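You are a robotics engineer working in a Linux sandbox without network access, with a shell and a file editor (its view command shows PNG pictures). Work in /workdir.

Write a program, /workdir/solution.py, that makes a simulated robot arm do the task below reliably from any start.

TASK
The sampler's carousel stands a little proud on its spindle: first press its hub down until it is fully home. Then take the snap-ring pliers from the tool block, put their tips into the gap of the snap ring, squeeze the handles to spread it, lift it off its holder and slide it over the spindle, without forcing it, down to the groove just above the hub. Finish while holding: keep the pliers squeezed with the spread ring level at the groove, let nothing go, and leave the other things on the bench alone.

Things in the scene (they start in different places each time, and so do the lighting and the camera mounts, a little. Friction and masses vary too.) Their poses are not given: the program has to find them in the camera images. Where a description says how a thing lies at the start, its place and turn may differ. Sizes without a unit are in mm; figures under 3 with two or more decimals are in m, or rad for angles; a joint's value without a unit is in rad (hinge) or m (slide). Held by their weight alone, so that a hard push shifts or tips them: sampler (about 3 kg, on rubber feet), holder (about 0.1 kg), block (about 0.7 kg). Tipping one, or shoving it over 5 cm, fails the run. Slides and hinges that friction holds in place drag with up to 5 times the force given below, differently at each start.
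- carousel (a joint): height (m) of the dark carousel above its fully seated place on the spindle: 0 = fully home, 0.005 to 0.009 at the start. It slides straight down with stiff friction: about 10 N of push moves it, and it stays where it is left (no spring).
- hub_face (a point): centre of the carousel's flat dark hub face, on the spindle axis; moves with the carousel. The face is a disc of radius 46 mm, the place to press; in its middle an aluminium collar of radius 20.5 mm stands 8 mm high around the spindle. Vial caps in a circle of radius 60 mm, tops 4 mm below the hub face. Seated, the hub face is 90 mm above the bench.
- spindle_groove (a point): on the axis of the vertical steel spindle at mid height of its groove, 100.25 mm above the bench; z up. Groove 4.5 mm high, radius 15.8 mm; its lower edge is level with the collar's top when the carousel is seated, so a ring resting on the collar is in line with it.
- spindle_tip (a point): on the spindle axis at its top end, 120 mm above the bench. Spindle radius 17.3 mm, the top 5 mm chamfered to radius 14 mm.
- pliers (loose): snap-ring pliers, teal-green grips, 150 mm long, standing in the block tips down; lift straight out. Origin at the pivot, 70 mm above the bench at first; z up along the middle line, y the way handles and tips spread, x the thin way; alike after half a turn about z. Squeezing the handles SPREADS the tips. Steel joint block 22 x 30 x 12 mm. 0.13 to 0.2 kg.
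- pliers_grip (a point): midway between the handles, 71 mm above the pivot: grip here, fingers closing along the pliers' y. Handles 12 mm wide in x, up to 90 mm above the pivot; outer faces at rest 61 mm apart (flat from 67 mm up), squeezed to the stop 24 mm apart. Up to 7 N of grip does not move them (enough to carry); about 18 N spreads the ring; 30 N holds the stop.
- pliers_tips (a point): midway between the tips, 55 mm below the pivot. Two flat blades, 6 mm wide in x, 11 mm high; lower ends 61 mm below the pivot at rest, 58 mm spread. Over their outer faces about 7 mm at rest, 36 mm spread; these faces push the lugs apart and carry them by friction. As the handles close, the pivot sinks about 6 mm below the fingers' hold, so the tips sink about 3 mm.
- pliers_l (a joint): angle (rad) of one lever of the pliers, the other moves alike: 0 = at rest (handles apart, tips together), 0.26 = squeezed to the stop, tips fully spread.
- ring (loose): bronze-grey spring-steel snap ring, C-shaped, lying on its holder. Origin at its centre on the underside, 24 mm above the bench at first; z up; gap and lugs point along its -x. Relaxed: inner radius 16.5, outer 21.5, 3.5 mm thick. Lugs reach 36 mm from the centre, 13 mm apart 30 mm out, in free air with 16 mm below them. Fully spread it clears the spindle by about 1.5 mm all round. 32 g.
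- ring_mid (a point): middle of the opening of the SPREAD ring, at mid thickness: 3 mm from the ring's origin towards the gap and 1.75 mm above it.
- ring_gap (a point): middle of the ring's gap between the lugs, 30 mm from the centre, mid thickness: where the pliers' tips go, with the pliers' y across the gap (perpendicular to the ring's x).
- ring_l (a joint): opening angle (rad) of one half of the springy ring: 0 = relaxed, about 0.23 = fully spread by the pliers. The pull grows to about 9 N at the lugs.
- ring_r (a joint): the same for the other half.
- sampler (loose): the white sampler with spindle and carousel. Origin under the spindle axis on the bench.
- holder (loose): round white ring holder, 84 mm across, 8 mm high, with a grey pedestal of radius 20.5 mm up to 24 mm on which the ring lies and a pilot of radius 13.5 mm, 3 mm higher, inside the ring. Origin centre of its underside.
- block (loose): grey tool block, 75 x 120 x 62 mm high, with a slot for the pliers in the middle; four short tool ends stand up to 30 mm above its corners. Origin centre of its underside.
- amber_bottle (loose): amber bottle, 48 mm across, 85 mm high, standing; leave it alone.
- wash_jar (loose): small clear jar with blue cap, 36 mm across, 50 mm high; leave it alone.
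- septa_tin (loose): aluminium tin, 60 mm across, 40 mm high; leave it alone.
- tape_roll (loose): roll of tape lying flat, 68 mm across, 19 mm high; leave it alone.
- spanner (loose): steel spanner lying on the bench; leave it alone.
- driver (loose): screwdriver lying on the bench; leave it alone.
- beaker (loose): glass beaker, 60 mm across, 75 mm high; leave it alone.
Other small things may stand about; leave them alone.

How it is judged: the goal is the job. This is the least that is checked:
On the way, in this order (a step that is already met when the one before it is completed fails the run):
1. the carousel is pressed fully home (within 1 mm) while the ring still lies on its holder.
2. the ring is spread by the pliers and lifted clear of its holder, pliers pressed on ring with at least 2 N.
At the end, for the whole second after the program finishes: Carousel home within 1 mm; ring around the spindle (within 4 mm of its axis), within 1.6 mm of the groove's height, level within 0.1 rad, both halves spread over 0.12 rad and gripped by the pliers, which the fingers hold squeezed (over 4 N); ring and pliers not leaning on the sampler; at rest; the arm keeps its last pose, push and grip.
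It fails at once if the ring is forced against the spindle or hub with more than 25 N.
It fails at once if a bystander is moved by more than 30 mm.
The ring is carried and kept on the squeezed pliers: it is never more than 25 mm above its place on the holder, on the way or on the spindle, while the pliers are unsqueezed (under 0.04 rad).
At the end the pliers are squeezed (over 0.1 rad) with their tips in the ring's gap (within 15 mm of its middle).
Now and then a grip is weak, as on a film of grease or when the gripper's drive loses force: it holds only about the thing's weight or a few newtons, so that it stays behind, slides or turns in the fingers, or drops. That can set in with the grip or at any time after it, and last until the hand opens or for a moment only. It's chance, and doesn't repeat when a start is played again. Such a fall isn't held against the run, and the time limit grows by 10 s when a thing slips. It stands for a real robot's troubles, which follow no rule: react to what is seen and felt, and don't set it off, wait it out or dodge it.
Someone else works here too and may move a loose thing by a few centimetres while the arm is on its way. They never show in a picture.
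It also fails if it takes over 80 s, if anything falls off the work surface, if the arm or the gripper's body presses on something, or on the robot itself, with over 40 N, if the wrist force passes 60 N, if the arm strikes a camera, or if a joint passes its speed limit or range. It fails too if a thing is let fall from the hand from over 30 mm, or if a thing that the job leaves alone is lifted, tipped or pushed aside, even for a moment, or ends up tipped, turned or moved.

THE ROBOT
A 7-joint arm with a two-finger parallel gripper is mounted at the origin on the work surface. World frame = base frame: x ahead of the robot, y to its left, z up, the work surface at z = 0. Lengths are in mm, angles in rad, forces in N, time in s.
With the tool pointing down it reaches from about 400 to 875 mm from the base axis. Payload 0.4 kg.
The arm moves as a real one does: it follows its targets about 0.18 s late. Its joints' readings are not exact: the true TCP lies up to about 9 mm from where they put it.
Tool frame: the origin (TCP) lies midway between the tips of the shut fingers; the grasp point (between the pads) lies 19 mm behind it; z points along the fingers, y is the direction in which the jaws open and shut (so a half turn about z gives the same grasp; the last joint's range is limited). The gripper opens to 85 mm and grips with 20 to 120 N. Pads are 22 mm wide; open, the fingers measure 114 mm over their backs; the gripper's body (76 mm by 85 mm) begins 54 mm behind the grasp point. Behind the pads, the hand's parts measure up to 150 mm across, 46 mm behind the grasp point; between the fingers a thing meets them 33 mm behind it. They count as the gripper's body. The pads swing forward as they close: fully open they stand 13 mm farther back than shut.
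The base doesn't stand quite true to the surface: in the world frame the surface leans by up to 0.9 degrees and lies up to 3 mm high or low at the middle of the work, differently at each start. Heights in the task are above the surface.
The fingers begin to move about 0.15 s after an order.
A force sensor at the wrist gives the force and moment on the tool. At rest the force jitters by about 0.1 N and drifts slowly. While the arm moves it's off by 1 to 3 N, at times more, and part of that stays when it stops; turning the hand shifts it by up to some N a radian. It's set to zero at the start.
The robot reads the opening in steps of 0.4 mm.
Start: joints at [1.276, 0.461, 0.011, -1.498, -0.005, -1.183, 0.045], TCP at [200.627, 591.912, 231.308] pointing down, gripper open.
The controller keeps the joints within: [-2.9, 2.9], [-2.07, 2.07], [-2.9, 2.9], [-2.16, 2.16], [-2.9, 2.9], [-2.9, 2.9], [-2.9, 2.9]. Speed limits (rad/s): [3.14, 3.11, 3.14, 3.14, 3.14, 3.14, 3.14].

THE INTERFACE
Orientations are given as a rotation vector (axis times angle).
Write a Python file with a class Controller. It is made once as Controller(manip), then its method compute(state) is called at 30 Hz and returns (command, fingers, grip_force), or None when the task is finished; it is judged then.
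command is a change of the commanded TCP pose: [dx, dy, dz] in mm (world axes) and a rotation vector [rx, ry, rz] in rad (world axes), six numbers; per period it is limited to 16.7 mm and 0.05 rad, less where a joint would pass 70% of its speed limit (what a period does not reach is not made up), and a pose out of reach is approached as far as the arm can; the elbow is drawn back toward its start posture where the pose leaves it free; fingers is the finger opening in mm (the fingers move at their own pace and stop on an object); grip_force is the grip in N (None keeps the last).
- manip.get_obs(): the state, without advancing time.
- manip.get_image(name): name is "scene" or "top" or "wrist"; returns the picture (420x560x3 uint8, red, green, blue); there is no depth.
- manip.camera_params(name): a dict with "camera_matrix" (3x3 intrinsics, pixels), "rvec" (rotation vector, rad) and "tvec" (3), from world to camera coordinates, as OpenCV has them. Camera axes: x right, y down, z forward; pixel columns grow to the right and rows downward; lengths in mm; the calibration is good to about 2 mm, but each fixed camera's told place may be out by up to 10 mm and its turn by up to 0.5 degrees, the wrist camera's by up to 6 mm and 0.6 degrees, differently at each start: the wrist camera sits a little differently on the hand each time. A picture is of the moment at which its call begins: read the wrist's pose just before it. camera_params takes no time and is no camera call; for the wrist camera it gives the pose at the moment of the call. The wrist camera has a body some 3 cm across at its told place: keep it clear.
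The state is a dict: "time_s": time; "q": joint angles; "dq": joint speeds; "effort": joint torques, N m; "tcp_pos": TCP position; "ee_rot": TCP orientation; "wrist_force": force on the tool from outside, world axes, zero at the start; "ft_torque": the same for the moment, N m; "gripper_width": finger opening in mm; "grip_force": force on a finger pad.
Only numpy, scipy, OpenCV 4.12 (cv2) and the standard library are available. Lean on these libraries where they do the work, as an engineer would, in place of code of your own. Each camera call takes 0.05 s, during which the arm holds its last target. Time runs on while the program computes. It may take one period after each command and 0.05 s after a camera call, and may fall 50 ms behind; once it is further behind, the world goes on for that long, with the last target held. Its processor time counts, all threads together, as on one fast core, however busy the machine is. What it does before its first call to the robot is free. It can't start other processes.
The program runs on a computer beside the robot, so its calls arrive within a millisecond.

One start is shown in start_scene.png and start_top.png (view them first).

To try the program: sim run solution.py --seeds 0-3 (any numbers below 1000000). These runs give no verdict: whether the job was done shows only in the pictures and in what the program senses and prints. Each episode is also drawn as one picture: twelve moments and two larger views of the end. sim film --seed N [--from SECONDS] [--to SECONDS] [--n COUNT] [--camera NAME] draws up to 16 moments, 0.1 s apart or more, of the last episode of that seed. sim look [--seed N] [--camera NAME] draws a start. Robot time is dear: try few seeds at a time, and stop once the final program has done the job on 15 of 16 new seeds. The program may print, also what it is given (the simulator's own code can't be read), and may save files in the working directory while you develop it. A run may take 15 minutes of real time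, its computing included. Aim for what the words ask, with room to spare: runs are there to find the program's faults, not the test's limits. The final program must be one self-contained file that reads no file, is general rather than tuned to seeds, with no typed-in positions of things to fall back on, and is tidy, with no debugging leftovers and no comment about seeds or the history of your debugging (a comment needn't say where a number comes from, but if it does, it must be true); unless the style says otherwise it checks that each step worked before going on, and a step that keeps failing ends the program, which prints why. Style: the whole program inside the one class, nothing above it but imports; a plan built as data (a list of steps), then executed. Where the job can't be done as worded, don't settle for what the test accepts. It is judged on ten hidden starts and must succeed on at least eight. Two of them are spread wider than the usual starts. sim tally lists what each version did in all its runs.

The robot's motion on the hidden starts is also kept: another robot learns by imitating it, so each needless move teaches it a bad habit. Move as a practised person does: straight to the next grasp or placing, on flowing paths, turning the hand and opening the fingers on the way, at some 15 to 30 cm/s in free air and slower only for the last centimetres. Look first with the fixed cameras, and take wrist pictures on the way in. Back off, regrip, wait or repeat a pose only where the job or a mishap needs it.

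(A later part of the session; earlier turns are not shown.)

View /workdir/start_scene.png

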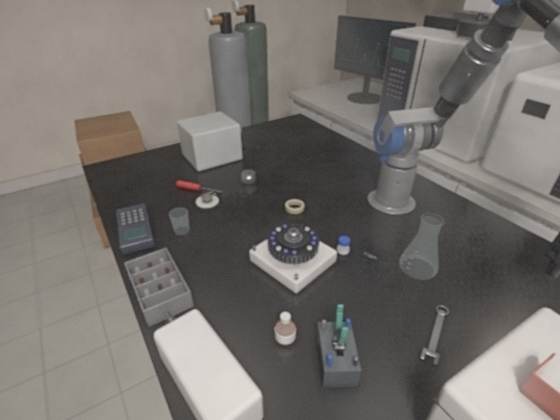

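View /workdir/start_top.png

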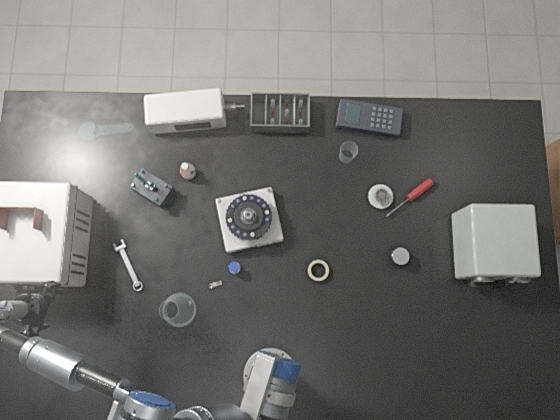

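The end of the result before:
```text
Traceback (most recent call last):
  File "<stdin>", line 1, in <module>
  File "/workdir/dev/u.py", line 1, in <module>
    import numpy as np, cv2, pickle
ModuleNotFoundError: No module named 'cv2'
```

```bash
cd /workdir; echo $PYTHONPATH; python3 - <<'E'
from dev.u import *
sh,log=pickle.load(open('d/p1.pkl','rb'))
f=lambda a,o:(a+.5)/6-.5+o-70
p=sh[5][3]; print(px(p,f(417,238),f(490,200),120), px(p,f(272,238),f(490,200),120),px(p,f(583,238),f(490,200),120))
st=sh[5][2];T=Rot.from_rotvec(st['ee_rot']).as_matrix(); print('tip',proj(p,st['tcp_pos']+T@[11,0,0]),f(1268-840,232),f(288,280))
p=sh[8][3]
for z in (155,160,165):
  a=px(p,f(82,248),f(1503-840,210),z);b=px(p,f(695,248),f(1524-840,210),z);print(a,b,(a+b)/2,np.linalg.norm(a-b),np.arctan2(*(a-b)[1::-1])-np.pi/2)
print(px(p,f(448,248),f(1255-840,210),81))
p=sh[11][3]
c=px(p,f(1252-840,265),f(1272-840,180),27.5);a=px(p,f(1157-840,265),f(1550-840,180),27.5);b=px(p,f(1279-840,265),f(1565-840,180),27.5)
print(c,a,b,np.arctan2(*(c-(a+b)/2)[1::-1]),np.linalg.norm(c-(a+b)/2))
print(px(p,f(947-840,265),f(1235-840,180),8)-px(p,f(1565-840,265),f(1235-840,180),8))
for st,c,w in log[60:150:2]: print('%.2f'%st['time_s'],c,st['tcp_pos'],st['wrist_force'],st['gripper_width'])
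E
```

```text
[479.02  -0.97 120.  ] [479.01  11.3  120.  ] [479.04 -15.02 120.  ]
tip [231.06 245.51] 232.91666666666669 257.5833333333333
[ 524.99 -315.6   155.  ] [ 549.63 -364.81  155.  ] [ 537.31 -340.21  155.  ] 55.03853025053706 0.464317960075217
[ 527.56 -315.84  160.  ] [ 551.48 -363.6   160.  ] [ 539.52 -339.72  160.  ] 53.41495125611185 0.46431796007521653
[ 530.13 -316.07  165.  ] [ 553.33 -362.38  165.  ] [ 541.73 -339.23  165.  ] 51.79137226168664 0.4643179600752161
[ 539.15 -338.19   81.  ]
[406.9  306.74  27.5 ] [383.18 338.98  27.5 ] [372.26 326.75  27.5 ] -0.73013433108802 39.170327752107774
[47.86 70.11  0.  ]
2.15 [413.24 126.63 308.49] [393.88 184.25 313.73] [-0.23  0.59 -0.83] 0.0
2.22 [420.63 105.54 307.09] [402.04 160.86 312.64] [-0.64 -2.01  0.47] 0.0
2.28 [427.58  85.68 305.76] [409.58 138.48 312.55] [2.32 0.85 1.16] 0.0
2.35 [434.02  67.28 304.54] [416.12 116.62 311.62] [ 1.21 -0.63 -0.3 ] 0.0
2.42 [439.87  50.58 303.43] [421.64  95.84 309.42] [ 1.19 -0.6  -0.19] 0.0
2.48 [445.05  35.8  302.45] [427.59  76.78 307.71] [ 0.18 -1.38 -0.45] 0.0
2.55 [449.47  23.19 301.61] [433.47  59.42 306.46] [ 0.73 -1.09 -0.07] 0.0
2.62 [453.04  12.97 300.93] [438.74  43.81 305.37] [ 0.89 -1.5  -0.41] 0.0
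2.68 [455.7    5.38 300.42] [443.3   30.18 304.39] [ 0.86 -1.1  -0.98] 0.0
2.75 [457.36   0.66 300.11] [447.06  18.77 303.56] [ 1.75 -0.2  -1.32] 0.0
2.82 [457.93  -0.97 300.  ] [449.94   9.59 302.91] [ 1.42 -0.93 -0.25] 0.0
2.88 [457.93  -0.97 300.  ] [451.93   2.04 302.59] [ 1.06 -2.68  0.12] 0.0
2.95 [457.93  -0.97 300.  ] [453.7   -1.84 302.39] [ 1.38 -1.49  0.28] 0.0
3.02 [457.93  -0.97 300.  ] [455.15  -2.03 301.99] [ 0.64 -1.98  0.5 ] 0.0
3.08 [457.93  -0.97 300.  ] [456.16  -0.84 301.53] [ 1.53 -0.44  0.08] 0.0
3.15 [457.93  -0.97 300.  ] [456.86  -0.1  301.19] [ 1.18 -0.99 -0.52] 0.0
3.27 [457.93  -0.97 292.59] [457.94   0.03 300.77] [ 1.05 -0.98  0.22] 0.0
3.33 [457.93  -0.97 274.07] [459.63   0.02 300.39] [ 1.16 -1.26  0.82] 0.0
3.40 [457.93  -0.97 250.  ] [461.35  -0.35 295.11] [ 0.44 -1.54  2.42] 0.0
3.47 [457.93  -0.97 225.93] [461.84  -0.97 281.85] [ 0.83 -1.15  1.38] 0.0
3.53 [457.93  -0.97 207.41] [461.91  -0.73 262.7 ] [ 2.25 -0.92 -1.34] 0.0
3.60 [457.93  -0.97 200.  ] [461.48  -0.59 241.61] [ 0.03 -0.66 -2.17] 0.0
3.67 [457.93  -0.97 200.  ] [460.42  -0.67 223.35] [ 0.46 -1.2  -1.86] 0.0
3.73 [457.93  -0.97 200.  ] [459.48  -0.92 211.65] [ 0.83 -1.13 -1.19] 0.0
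3.80 [457.93  -0.97 200.  ] [459.3   -0.98 206.02] [ 1.26 -1.34 -0.33] 0.0
3.87 [457.93  -0.97 200.  ] [459.39  -0.93 203.86] [ 1.1  -1.06 -0.25] 0.0
3.93 [457.93  -0.97 200.  ] [459.36  -0.78 202.71] [ 0.62 -0.85 -0.47] 0.0
4.05 [457.93  -0.97 192.43] [458.91  -0.27 201.17] [ 0.9  -0.92  0.09] 0.0
4.12 [457.93  -0.97 174.98] [459.21  -0.24 199.85] [ 1.13 -1.42  1.1 ] 0.0
4.18 [457.93  -0.97 155.56] [460.1   -0.65 194.46] [ 1.32 -2.5   1.56] 0.0
4.25 [457.93  -0.97 142.06] [460.45  -0.46 182.66] [ 1.12 -2.15  1.71] 0.0
4.32 [457.93  -0.97 140.  ] [459.9   -0.37 167.5 ] [ 1.25 -0.95 -0.3 ] 0.0
4.38 [457.93  -0.97 140.  ] [458.58  -0.5  154.47] [-0.64 -0.04 -1.36] 0.0
4.45 [457.93  -0.97 140.  ] [457.8   -0.69 146.81] [ 1.33 -0.47 -1.55] 0.0
4.52 [457.93  -0.97 140.  ] [457.95  -0.8  143.54] [ 0.98 -1.01 -0.64] 0.0
4.58 [457.93  -0.97 140.  ] [458.38  -0.79 142.54] [ 1.15 -1.04 -0.12] 0.0
4.70 [457.93  -0.97 141.75] [458.66  -0.61 141.97] [ 0.71 -1.04  0.2 ] 0.0
4.77 [457.93  -0.97 154.17] [458.62  -0.47 141.82] [ 0.72 -1.29  0.02] 0.0
4.83 [457.93  -0.97 174.99] [456.32  -0.38 142.13] [ 0.98 -0.87 -1.87] 1.596
4.90 [457.93  -0.97 200.  ] [453.33  -1.07 148.31] [ 1.12 -2.08 -1.67] 10.773
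4.97 [457.93  -0.97 225.01] [453.5   -0.63 163.08] [ 1.49 -1.04 -0.76] 20.747999999999998
5.03 [457.93  -0.97 245.83] [454.82   0.04 183.9 ] [ 1.65 -1.49 -1.59] 30.723
5.10 [457.93  -0.97 258.25] [456.22   0.28 206.84] [-0.75 -0.55 -1.55] 40.698
5.17 [458.07  -1.56 260.07] [457.27  -0.22 227.73] [ 0.03 -3.18 -0.8 ] 50.673
5.23 [459.17  -6.11 260.61] [457.73  -1.33 242.71] [ 1.48 -2.36  1.16] 60.648
```

```bash
cd /workdir; cat dev/base.py - > dev/p2.py <<'E'
    NAME='p2'
    def pr(s,t): print(t,'%.2f'%s.st['time_s'],s.p,s.st['tcp_pos'],s.st['wrist_force'],'%.1f %.1f %.1f'%(s.w,s.st['gripper_width'],s.st['grip_force']))
    def run(s):
        s.shot('w')
        S=np.array([479+5,-1.5]); 
        yield from s.go([300,450,300],.8,wait=0)
        s.w=0
        yield from s.go([S[0]-40,S[1],160],0,wait=0)
        yield from s.go([S[0]-40,S[1],115],0,wait=5); f0=s.st['wrist_force'][2]
        for i in range(200):
            f=s.st['wrist_force'][2]-f0
            if i%3==0: s.pr('press')
            if f>45: break
            s.p[2]-=.5 if f<3 else .2; yield
        for i in range(5):
            yield from s.wait(2); s.pr('hold')
        s.shot('S')
        yield from s.go([S[0]-40,S[1],210],0,wait=0)
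        s.w=85; y=.464; B=np.array([539.4,-339.2])+5*np.array([np.cos(y),np.sin(y)])
        yield from s.go([*B,210],y,wait=0)
        yield from s.go([*B,120],y,v=100,wait=20); s.shot('B')
        for w in np.r_[np.arange(75,64,-2),np.arange(64,57.9,-.25),[58]*10]:
            s.w=w; yield; s.pr('grip')
        s.shot('B')
        yield from s.go([*B,260],y,v=100); s.shot('P');s.pr('up');s.shot('s','scene')
        y=-.73; H=np.array([406.9,306.7])-25*np.array([np.cos(y),np.sin(y)])
        yield from s.go([*H,260],y,wait=0)
        yield from s.go([*H,150],y,v=100,wait=20); s.shot('H');s.pr('H');s.shot('s','scene')
        s.f=50
        for w in np.r_[np.arange(58,18,-1),[18]*10]:
            s.w=w; yield; s.pr('sq')
        s.shot('H')
E
sim run dev/p2.py --seeds 0;  python3 dev/mont.py d/m.png 3 d/p2_0*.png; python3 - <<'E'
from dev.u import *
import glob
ims=[pickle.load(open(f,'rb'))['wrist'][1][240:,:420,::-1] for f in sorted(glob.glob('d/s0_*'))]
cv2.imwrite('d/z.png',cv2.resize(np.vstack([np.hstack(ims[:2]),np.hstack(ims[2:])])*1.8,None,fx=2,fy=2))
E
```

View /workdir/d/m.png

View /workdir/d/z.png

```text
seed 0: ran (20.95 s)
  peaks (forces smoothed over 0.04 s; joint_speed as a share of its limit): {'wrist_N': 54.35, 'joint_speed': 0.48}
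  printed:
    press 3.22 [444.   -1.5 115. ] [445.09  -1.88 121.26] [ 0.66 -1.8  -0.16] 0.0 0.0 0.0
    press 3.32 [444.   -1.5 113.5] [444.89  -1.7  117.79] [ 1.21 -1.64 -0.18] 0.0 0.0 0.0
    press 3.42 [444.   -1.5 112. ] [445.07  -1.36 116.41] [ 0.57 -1.07  0.29] 0.0 0.0 0.0
    press 3.52 [444.   -1.5 110.5] [444.89  -1.13 114.77] [ 0.9  -0.69 -0.18] 0.0 0.0 0.0
    press 3.62 [444.   -1.5 109. ] [444.63  -1.07 112.91] [ 0.63 -1.03 -0.43] 0.0 0.0 0.0
    press 3.72 [444.   -1.5 107.5] [444.43  -1.09 111.1 ] [ 0.72 -0.99 -0.12] 0.0 0.0 0.0
    press 3.82 [444.   -1.5 106. ] [444.32  -1.12 109.42] [ 1.43 -0.93  0.02] 0.0 0.0 0.0
    press 3.92 [444.   -1.5 104.5] [444.26  -1.13 107.84] [ 1.03 -0.95 -0.41] 0.0 0.0 0.0
    press 4.02 [444.   -1.5 103. ] [444.23  -1.14 106.3 ] [ 0.55 -0.55  0.19] 0.0 0.0 0.0
    press 4.12 [444.   -1.5 101.5] [444.22  -1.13 104.77] [ 1.11 -1.3   0.09] 0.0 0.0 0.0
    press 4.22 [444.   -1.5 100. ] [444.21  -1.13 103.26] [ 1.23 -1.1   0.43] 0.0 0.0 0.0
    press 4.32 [444.   -1.5  98.5] [444.2   -1.13 101.76] [ 1.1  -0.83 -0.07] 0.0 0.0 0.0
    press 4.42 [444.   -1.5  97. ] [444.2   -1.13 100.26] [ 0.61 -0.74 -0.03] 0.0 0.0 0.0
    press 4.52 [444.   -1.5  95.5] [444.2   -1.13  98.75] [ 0.95 -1.   -0.22] 0.0 0.0 0.0
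    press 4.62 [444.   -1.5  94. ] [444.2   -1.13  97.25] [ 0.81 -1.27  0.01] 0.0 0.0 0.0
    press 4.72 [444.   -1.5  92.5] [444.2   -1.12  95.75] [ 0.79 -1.09  0.17] 0.0 0.0 0.0
    press 4.82 [444.   -1.5  91. ] [444.2   -1.12  94.25] [ 0.93 -1.04 -0.16] 0.0 0.0 0.0
    press 4.92 [444.   -1.5  90.1] [444.21  -1.13  93.31] [-1.32  0.07 10.06] 0.0 0.0 4.9
    press 5.02 [444.   -1.5  89.5] [444.21  -1.13  92.48] [-2.14 -0.2   9.72] 0.0 0.0 4.9
    press 5.12 [444.   -1.5  88.9] [444.2   -1.12  91.66] [-2.43 -0.04  9.68] 0.0 0.0 4.9
    press 5.22 [444.   -1.5  88.3] [444.19  -1.11  90.99] [-2.05 -0.38  9.98] 0.0 0.0 4.9
    press 5.32 [444.   -1.5  87.7] [444.19  -1.11  90.37] [-2.2  -0.17  9.57] 0.0 0.0 4.9
    press 5.42 [444.   -1.5  87.1] [444.18  -1.1   89.76] [-2.26  0.16  9.48] 0.0 0.0 4.9
    press 5.52 [444.   -1.5  86.5] [444.17  -1.1   89.16] [-2.48 -0.33 10.06] 0.0 0.0 4.9
    press 5.62 [444.   -1.5  85.9] [444.16  -1.09  88.56] [-2.38  0.13  9.98] 0.0 0.0 4.9
    press 5.72 [444.   -1.5  85.3] [444.15  -1.1   88.16] [-3.57  0.98 17.92] 0.0 0.0 9.0
    press 5.82 [444.   -1.5  84.7] [444.16  -1.11  88.12] [-4.51  1.26 21.75] 0.0 0.0 10.8
    press 5.92 [444.   -1.5  84.1] [444.16  -1.12  88.06] [-6.04  1.86 27.98] 0.0 0.0 14.0
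    press 6.02 [444.   -1.5  83.5] [444.17  -1.13  88.01] [-7.84  2.58 33.81] 0.0 0.0 16.9
    press 6.12 [444.   -1.5  82.9] [444.18  -1.14  87.95] [-9.36  3.06 39.55] 0.0 0.0 19.8
    press 6.22 [444.   -1.5  82.3] [444.18  -1.15  87.89] [-10.97   3.48  45.55] 0.0 0.0 22.8
    hold 6.28 [444.   -1.5  82.3] [444.19  -1.15  87.86] [-12.16   4.06  49.13] 0.0 0.0 24.7
    hold 6.35 [444.   -1.5  82.3] [444.19  -1.16  87.84] [-12.41   4.34  51.28] 0.0 0.0 25.6
    hold 6.42 [444.   -1.5  82.3] [444.2   -1.16  87.83] [-12.76   4.4   51.57] 0.0 0.0 25.9
    hold 6.48 [444.   -1.5  82.3] [444.2   -1.16  87.83] [-12.99   4.4   52.01] 0.0 0.0 26.0
    hold 6.55 [444.   -1.5  82.3] [444.2   -1.16  87.83] [-12.98   4.29  52.19] 0.0 0.0 26.1
    grip 10.15 [ 543.87 -336.96  120.  ] [ 543.55 -336.33  118.4 ] [ 0.81 -0.09 -0.26] 75.0 85.0 0.0
    grip 10.18 [ 543.87 -336.96  120.  ] [ 543.67 -336.38  118.84] [ 0.77 -0.19 -0.09] 73.0 85.0 0.0
    grip 10.22 [ 543.87 -336.96  120.  ] [ 543.76 -336.45  119.25] [ 0.36 -0.42  0.  ] 71.0 85.0 0.0
    grip 10.25 [ 543.87 -336.96  120.  ] [ 543.84 -336.52  119.61] [ 0.22 -0.45  0.19] 69.0 85.0 0.0
    grip 10.28 [ 543.87 -336.96  120.  ] [ 543.9  -336.57  119.91] [ 0.83 -0.63 -0.17] 67.0 83.8 0.0
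    grip 10.32 [ 543.87 -336.96  120.  ] [ 543.94 -336.6   120.14] [ 0.71 -0.89 -0.06] 65.0 79.4 0.0
    grip 10.35 [ 543.87 -336.96  120.  ] [ 543.97 -336.6   120.3 ] [ 0.81 -0.83 -0.16] 64.0 75.0 0.0
    grip 10.38 [ 543.87 -336.96  120.  ] [ 544.   -336.59  120.42] [ 0.62 -0.6  -0.18] 63.8 70.6 0.0
    grip 10.42 [ 543.87 -336.96  120.  ] [ 544.01 -336.57  120.5 ] [ 0.67 -0.53  0.1 ] 63.5 67.8 0.0
    grip 10.45 [ 543.87 -336.96  120.  ] [ 544.03 -336.56  120.57] [ 0.74 -0.38 -0.28] 63.2 65.8 0.0
    grip 10.48 [ 543.87 -336.96  120.  ] [ 544.04 -336.56  120.61] [ 0.97 -0.51 -0.07] 63.0 64.2 0.0
    grip 10.52 [ 543.87 -336.96  120.  ] [ 544.04 -336.55  120.64] [ 0.76 -0.43 -0.08] 62.8 63.8 0.0
    grip 10.55 [ 543.87 -336.96  120.  ] [ 544.05 -336.56  120.67] [ 0.9  -0.4  -0.08] 62.5 63.4 0.0
    grip 10.58 [ 543.87 -336.96  120.  ] [ 544.05 -336.57  120.7 ] [ 0.78 -0.54 -0.11] 62.2 63.4 0.0
    grip 10.62 [ 543.87 -336.96  120.  ] [ 544.05 -336.57  120.71] [ 0.75 -0.5   0.05] 62.0 63.0 0.0
    grip 10.65 [ 543.87 -336.96  120.  ] [ 544.05 -336.58  120.73] [ 0.85 -0.4   0.16] 61.8 62.6 0.0
    grip 10.68 [ 543.87 -336.96  120.  ] [ 544.03 -336.55  120.74] [ 0.88 -0.26  0.21] 61.5 62.6 0.1
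    grip 10.72 [ 543.87 -336.96  120.  ] [ 544.01 -336.5   120.74] [ 0.76 -0.36  0.23] 61.2 62.2 0.1
    grip 10.75 [ 543.87 -336.96  120.  ] [ 544.   -336.46  120.74] [ 0.46 -0.19  0.13] 61.0 62.2 0.2
    grip 10.78 [ 543.87 -336.96  120.  ] [ 544.01 -336.46  120.74] [ 0.52 -0.52  0.15] 60.8 61.8 0.2
    grip 10.82 [ 543.87 -336.96  120.  ] [ 544.03 -336.46  120.75] [ 0.59 -0.33  0.02] 60.5 61.4 0.2
    grip 10.85 [ 543.87 -336.96  120.  ] [ 544.02 -336.46  120.76] [0.43 0.06 0.64] 60.2 61.4 0.8
    grip 10.88 [ 543.87 -336.96  120.  ] [ 544.03 -336.43  120.81] [0.08 0.55 2.09] 60.0 61.0 3.1
    grip 10.92 [ 543.87 -336.96  120.  ] [ 544.05 -336.39  120.88] [0.17 0.69 2.01] 59.8 61.0 5.9
    grip 10.95 [ 543.87 -336.96  120.  ] [ 544.06 -336.35  120.94] [-0.03  0.83  2.31] 59.5 60.6 8.9
    grip 10.98 [ 543.87 -336.96  120.  ] [ 544.08 -336.35  121.02] [-0.04  1.01  3.24] 59.2 60.6 9.2
    grip 11.02 [ 543.87 -336.96  120.  ] [ 544.11 -336.35  121.12] [-0.24  1.16  3.75] 59.0 60.2 9.3
    grip 11.05 [ 543.87 -336.96  120.  ] [ 544.13 -336.35  121.21] [-0.23  1.56  4.37] 58.8 59.9 9.5
    grip 11.08 [ 543.87 -336.96  120.  ] [ 544.16 -336.36  121.31] [-0.62  1.43  4.73] 58.5 59.9 9.6
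    grip 11.12 [ 543.87 -336.96  120.  ] [ 544.18 -336.36  121.4 ] [-1.12  1.65  5.62] 58.2 59.5 9.8
    grip 11.15 [ 543.87 -336.96  120.  ] [ 544.2  -336.37  121.5 ] [-1.18  2.15  6.14] 58.0 59.5 9.9
    grip 11.18 [ 543.87 -336.96  120.  ] [ 544.23 -336.37  121.59] [-1.28  2.43  6.66] 58.0 59.1 10.0
    grip 11.22 [ 543.87 -336.96  120.  ] [ 544.26 -336.37  121.69] [-1.68  2.74  6.74] 58.0 58.7 10.1
    grip 11.25 [ 543.87 -336.96  120.  ] [ 544.29 -336.37  121.79] [-1.43  2.6   7.74] 58.0 58.7 10.2
    grip 11.28 [ 543.87 -336.96  120.  ] [ 544.32 -336.37  121.89] [-1.71  2.59  8.14] 58.0 58.3 10.3
    grip 11.32 [ 543.87 -336.96  120.  ] [ 544.33 -336.35  121.94] [-1.78  2.46  7.  ] 58.0 58.3 10.1
    grip 11.35 [ 543.87 -336.96  120.  ] [ 544.3  -336.34  121.95] [-1.56  2.43  7.03] 58.0 58.3 10.1
    grip 11.38 [ 543.87 -336.96  120.  ] [ 544.27 -336.35  121.95] [-1.61  2.3   7.04] 58.0 58.3 10.1
    grip 11.42 [ 543.87 -336.96  120.  ] [ 544.26 -336.36  121.95] [-1.47  2.11  7.01] 58.0 58.3 10.1
    grip 11.45 [ 543.87 -336.96  120.  ] [ 544.26 -336.36  121.95] [-1.49  2.42  6.98] 58.0 58.3 10.1
    grip 11.48 [ 543.87 -336.96  120.  ] [ 544.25 -336.36  121.96] [-1.36  2.41  6.85] 58.0 58.3 10.1
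    up 13.27 [ 543.87 -336.96  260.  ] [ 543.96 -336.51  260.22] [ 0.68 -0.31 -1.73] 58.0 58.3 8.4
    H 17.83 [388.27 323.37 150.  ] [387.11 322.4  149.7 ] [ 0.44 -1.69 -1.8 ] 58.0 58.3 8.4
    sq 17.97 [388.27 323.37 150.  ] [387.72 322.98 150.12] [ 0.63 -1.63 -1.3 ] 58.0 58.3 8.4
    sq 18.00 [388.27 323.37 150.  ] [387.86 323.13 150.23] [ 0.65 -1.53 -1.48] 57.0 58.3 8.4
    sq 18.03 [388.27 323.37 150.  ] [387.96 323.26 150.33] [ 0.72 -1.88 -1.39] 56.0 58.3 8.4
    sq 18.07 [388.27 323.37 150.  ] [388.05 323.38 150.41] [ 0.73 -1.45 -1.24] 55.0 58.3 8.4
    sq 18.10 [388.27 323.37 150.  ] [388.12 323.47 150.48] [ 0.76 -1.94 -1.52] 54.0 58.3 8.4
    sq 18.13 [388.27 323.37 150.  ] [388.2  323.54 150.55] [ 0.74 -1.7  -1.5 ] 53.0 57.5 8.5
    sq 18.17 [388.27 323.37 150.  ] [388.27 323.58 150.59] [ 0.97 -1.58 -1.74] 52.0 56.7 8.9
    sq 18.20 [388.27 323.37 150.  ] [388.33 323.61 150.63] [ 0.85 -1.87 -1.9 ] 51.0 55.5 9.2
    sq 18.23 [388.27 323.37 150.  ] [388.37 323.63 150.65] [ 0.82 -2.11 -1.72] 50.0 54.7 9.4
    sq 18.27 [388.27 323.37 150.  ] [388.41 323.65 150.67] [ 0.85 -1.71 -1.87] 49.0 53.5 9.5
    sq 18.30 [388.27 323.37 150.  ] [388.44 323.67 150.68] [ 1.24 -1.91 -1.65] 48.0 52.7 9.6
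    sq 18.33 [388.27 323.37 150.  ] [388.46 323.7  150.7 ] [ 1.05 -1.99 -1.65] 47.0 51.5 9.6
    sq 18.37 [388.27 323.37 150.  ] [388.48 323.72 150.71] [ 0.83 -1.95 -1.52] 46.0 50.7 9.7
    sq 18.40 [388.27 323.37 150.  ] [388.49 323.75 150.71] [ 1.04 -1.83 -1.73] 45.0 49.5 9.7
    sq 18.43 [388.27 323.37 150.  ] [388.5  323.77 150.72] [ 0.72 -1.87 -1.64] 44.0 48.7 9.8
    sq 18.47 [388.27 323.37 150.  ] [388.51 323.79 150.73] [ 0.94 -1.96 -1.92] 43.0 47.5 9.9
    sq 18.50 [388.27 323.37 150.  ] [388.52 323.81 150.73] [ 0.77 -2.1  -1.63] 42.0 46.7 9.9
    sq 18.53 [388.27 323.37 150.  ] [388.53 323.82 150.74] [ 0.87 -1.9  -1.51] 41.0 45.5 10.0
    sq 18.57 [388.27 323.37 150.  ] [388.54 323.83 150.74] [ 0.78 -1.8  -1.48] 40.0 44.7 10.0
    sq 18.60 [388.27 323.37 150.  ] [388.57 323.86 150.76] [ 0.69 -1.58 -1.31] 39.0 43.5 10.1
    sq 18.63 [388.27 323.37 150.  ] [388.62 323.91 150.8 ] [ 1.11 -1.67 -1.81] 38.0 42.7 10.2
    sq 18.67 [388.27 323.37 150.  ] [388.64 323.93 150.83] [ 0.91 -1.79 -1.74] 37.0 41.5 10.2
    sq 18.70 [388.27 323.37 150.  ] [388.64 323.94 150.82] [ 1.21 -1.78 -1.72] 36.0 40.7 10.2
    sq 18.73 [388.27 323.37 150.  ] [388.64 323.93 150.82] [ 1.11 -1.51 -1.47] 35.0 39.5 10.3
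    sq 18.77 [388.27 323.37 150.  ] [388.64 323.92 150.81] [ 0.86 -1.75 -1.7 ] 34.0 38.7 10.3
    sq 18.80 [388.27 323.37 150.  ] [388.63 323.91 150.79] [ 0.98 -1.67 -1.91] 33.0 37.5 10.4
    sq 18.83 [388.27 323.37 150.  ] [388.63 323.91 150.79] [ 0.89 -1.53 -1.61] 32.0 36.7 10.4
    sq 18.87 [388.27 323.37 150.  ] [388.63 323.91 150.78] [ 1.06 -1.68 -1.65] 31.0 35.5 10.5
    sq 18.90 [388.27 323.37 150.  ] [388.64 323.91 150.78] [ 1.  -1.8 -1.8] 30.0 34.7 10.6
    sq 18.93 [388.27 323.37 150.  ] [388.64 323.91 150.78] [ 1.03 -1.78 -1.76] 29.0 33.5 10.6
    sq 18.97 [388.27 323.37 150.  ] [388.64 323.91 150.78] [ 0.8  -1.58 -1.69] 28.0 32.7 10.7
    sq 19.00 [388.27 323.37 150.  ] [388.6  323.87 150.78] [ 0.78 -2.21 -1.59] 27.0 31.5 10.8
    sq 19.03 [388.27 323.37 150.  ] [388.58 323.85 150.78] [ 0.87 -1.92 -1.75] 26.0 30.7 10.8
    sq 19.07 [388.27 323.37 150.  ] [388.56 323.83 150.77] [ 0.84 -1.88 -1.66] 25.0 29.5 10.9
    sq 19.10 [388.27 323.37 150.  ] [388.55 323.82 150.78] [ 1.08 -1.88 -1.62] 24.0 28.7 11.0
    sq 19.13 [388.27 323.37 150.  ] [388.53 323.81 150.77] [ 1.06 -1.92 -1.58] 23.0 27.5 11.0
    sq 19.17 [388.27 323.37 150.  ] [388.52 323.8  150.77] [ 1.14 -1.76 -1.62] 22.0 26.7 11.1
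    sq 19.20 [388.27 323.37 150.  ] [388.51 323.79 150.77] [ 1.01 -2.   -1.52] 21.0 25.5 11.2
    sq 19.23 [388.27 323.37 150.  ] [388.5  323.78 150.77] [ 0.86 -1.6  -1.4 ] 20.0 24.7 11.2
    sq 19.27 [388.27 323.37 150.  ] [388.49 323.78 150.77] [ 0.83 -1.83 -1.71] 19.0 23.5 11.3
    sq 19.30 [388.27 323.37 150.  ] [388.49 323.77 150.77] [ 0.7  -1.88 -1.54] 18.0 22.7 20.1
    sq 19.33 [388.27 323.37 150.  ] [388.47 323.76 150.76] [ 0.68 -1.86 -1.93] 18.0 21.9 31.1
    sq 19.37 [388.27 323.37 150.  ] [388.46 323.75 150.76] [ 0.71 -1.94 -1.68] 18.0 21.1 42.1
    sq 19.40 [388.27 323.37 150.  ] [388.45 323.74 150.76] [ 0.74 -2.1  -1.7 ] 18.0 20.7 49.9
    sq 19.43 [388.27 323.37 150.  ] [388.45 323.73 150.75] [ 0.82 -1.77 -1.4 ] 18.0 20.7 49.5
    sq 19.47 [388.27 323.37 150.  ] [388.45 323.73 150.75] [ 0.64 -1.93 -1.56] 18.0 20.7 49.4
    sq 19.50 [388.27 323.37 150.  ] [388.45 323.73 150.75] [ 0.74 -1.9  -1.57] 18.0 20.7 49.4
    sq 19.53 [388.27 323.37 150.  ] [388.45 323.74 150.76] [ 0.78 -1.89 -1.69] 18.0 20.7 49.4
    sq 19.57 [388.27 323.37 150.  ] [388.45 323.73 150.76] [ 0.88 -2.06 -1.43] 18.0 20.7 49.4
    sq 19.60 [388.27 323.37 150.  ] [388.45 323.74 150.76] [ 0.95 -1.87 -1.55] 18.0 20.7 49.4
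seed 0 drawn, picture: /workdir/pics/film_6_0.png
1 run
[ WARN:0@0.205] global loadsave.cpp:1063 imwrite_ Unsupported depth image for selected encoder is fallbacked to CV_8U.
```

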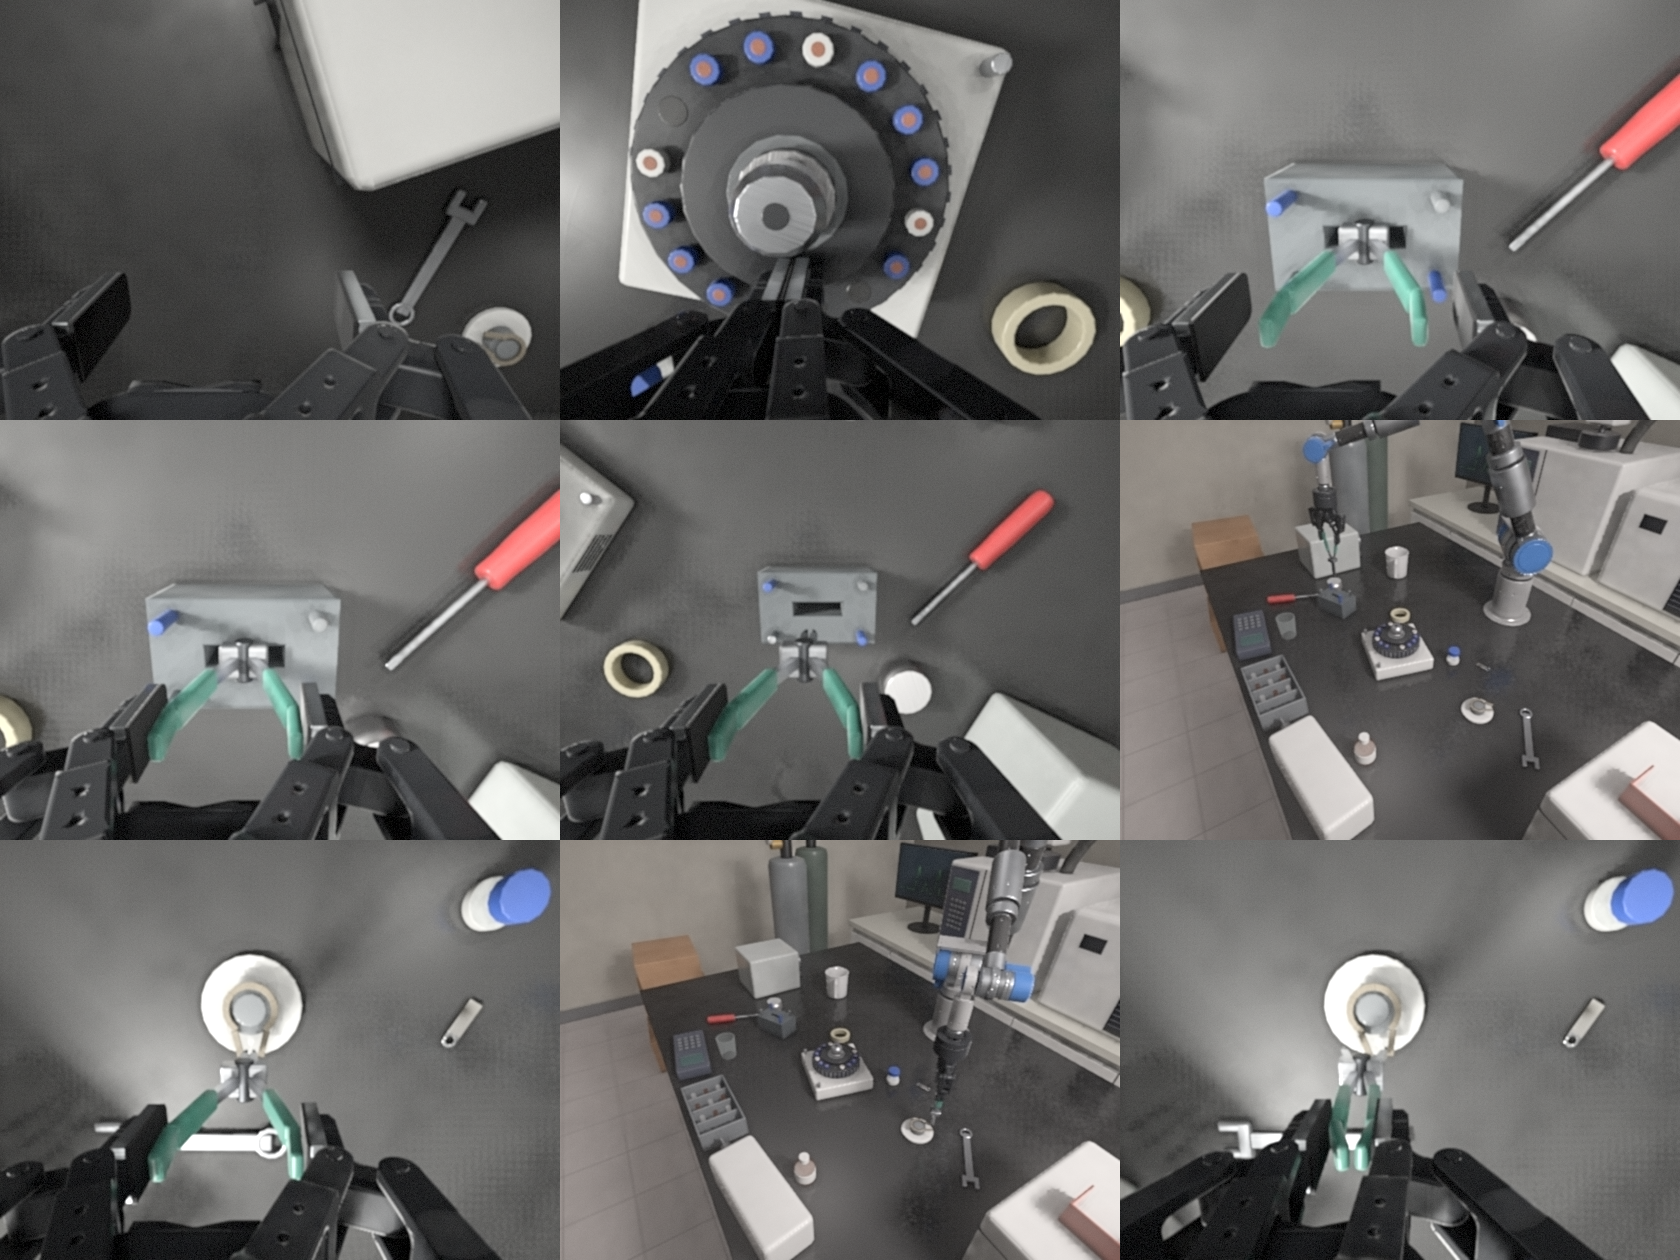

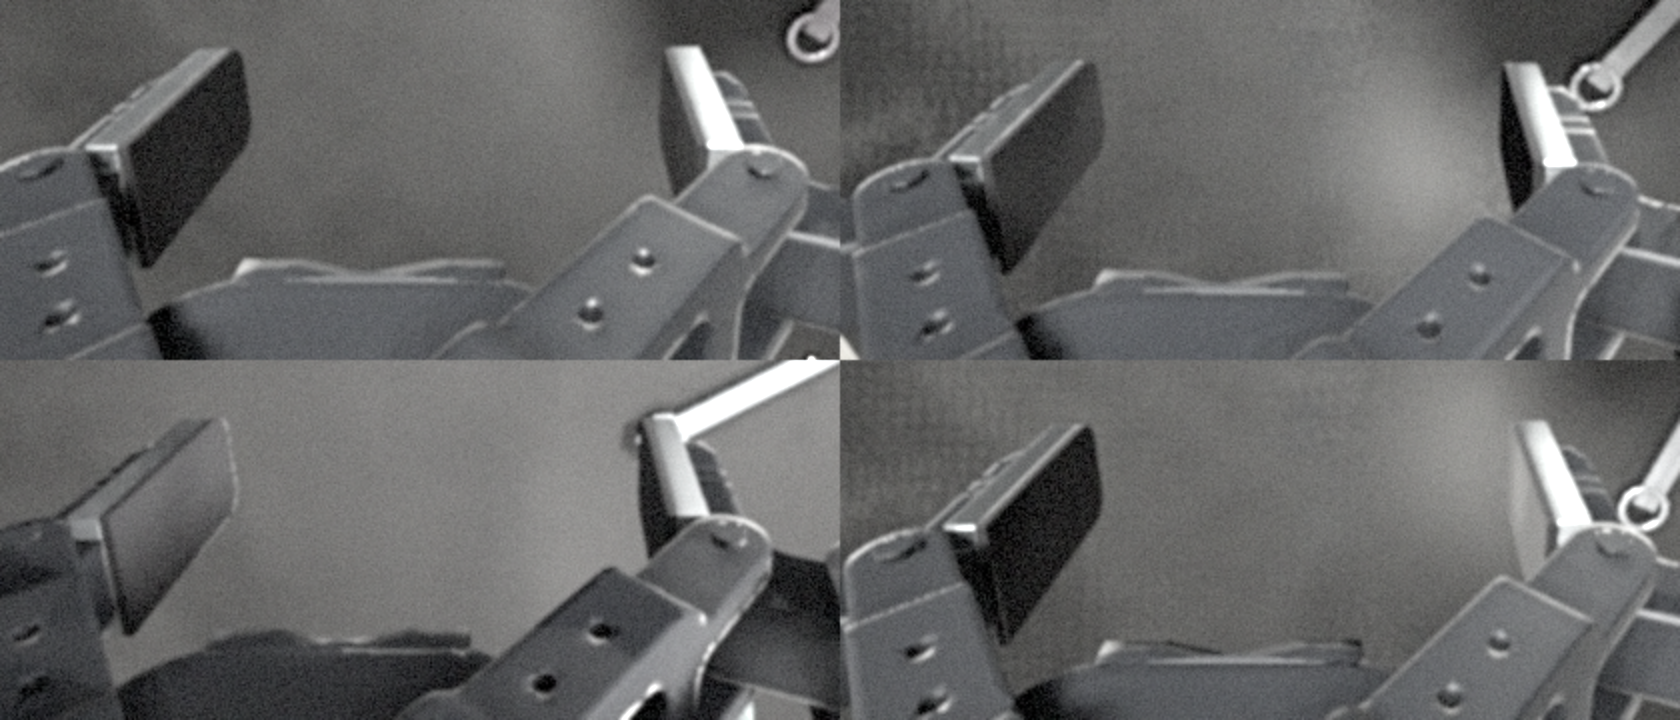

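```bash
cd /workdir; python3 dev/zoom.py d/z.png 40 10 2 d/p2_03.png:245:230 d/p2_04.png:245:230 d/p2_06.png:245:230 d/p2_08.png:245:230
```

View /workdir/d/z.png

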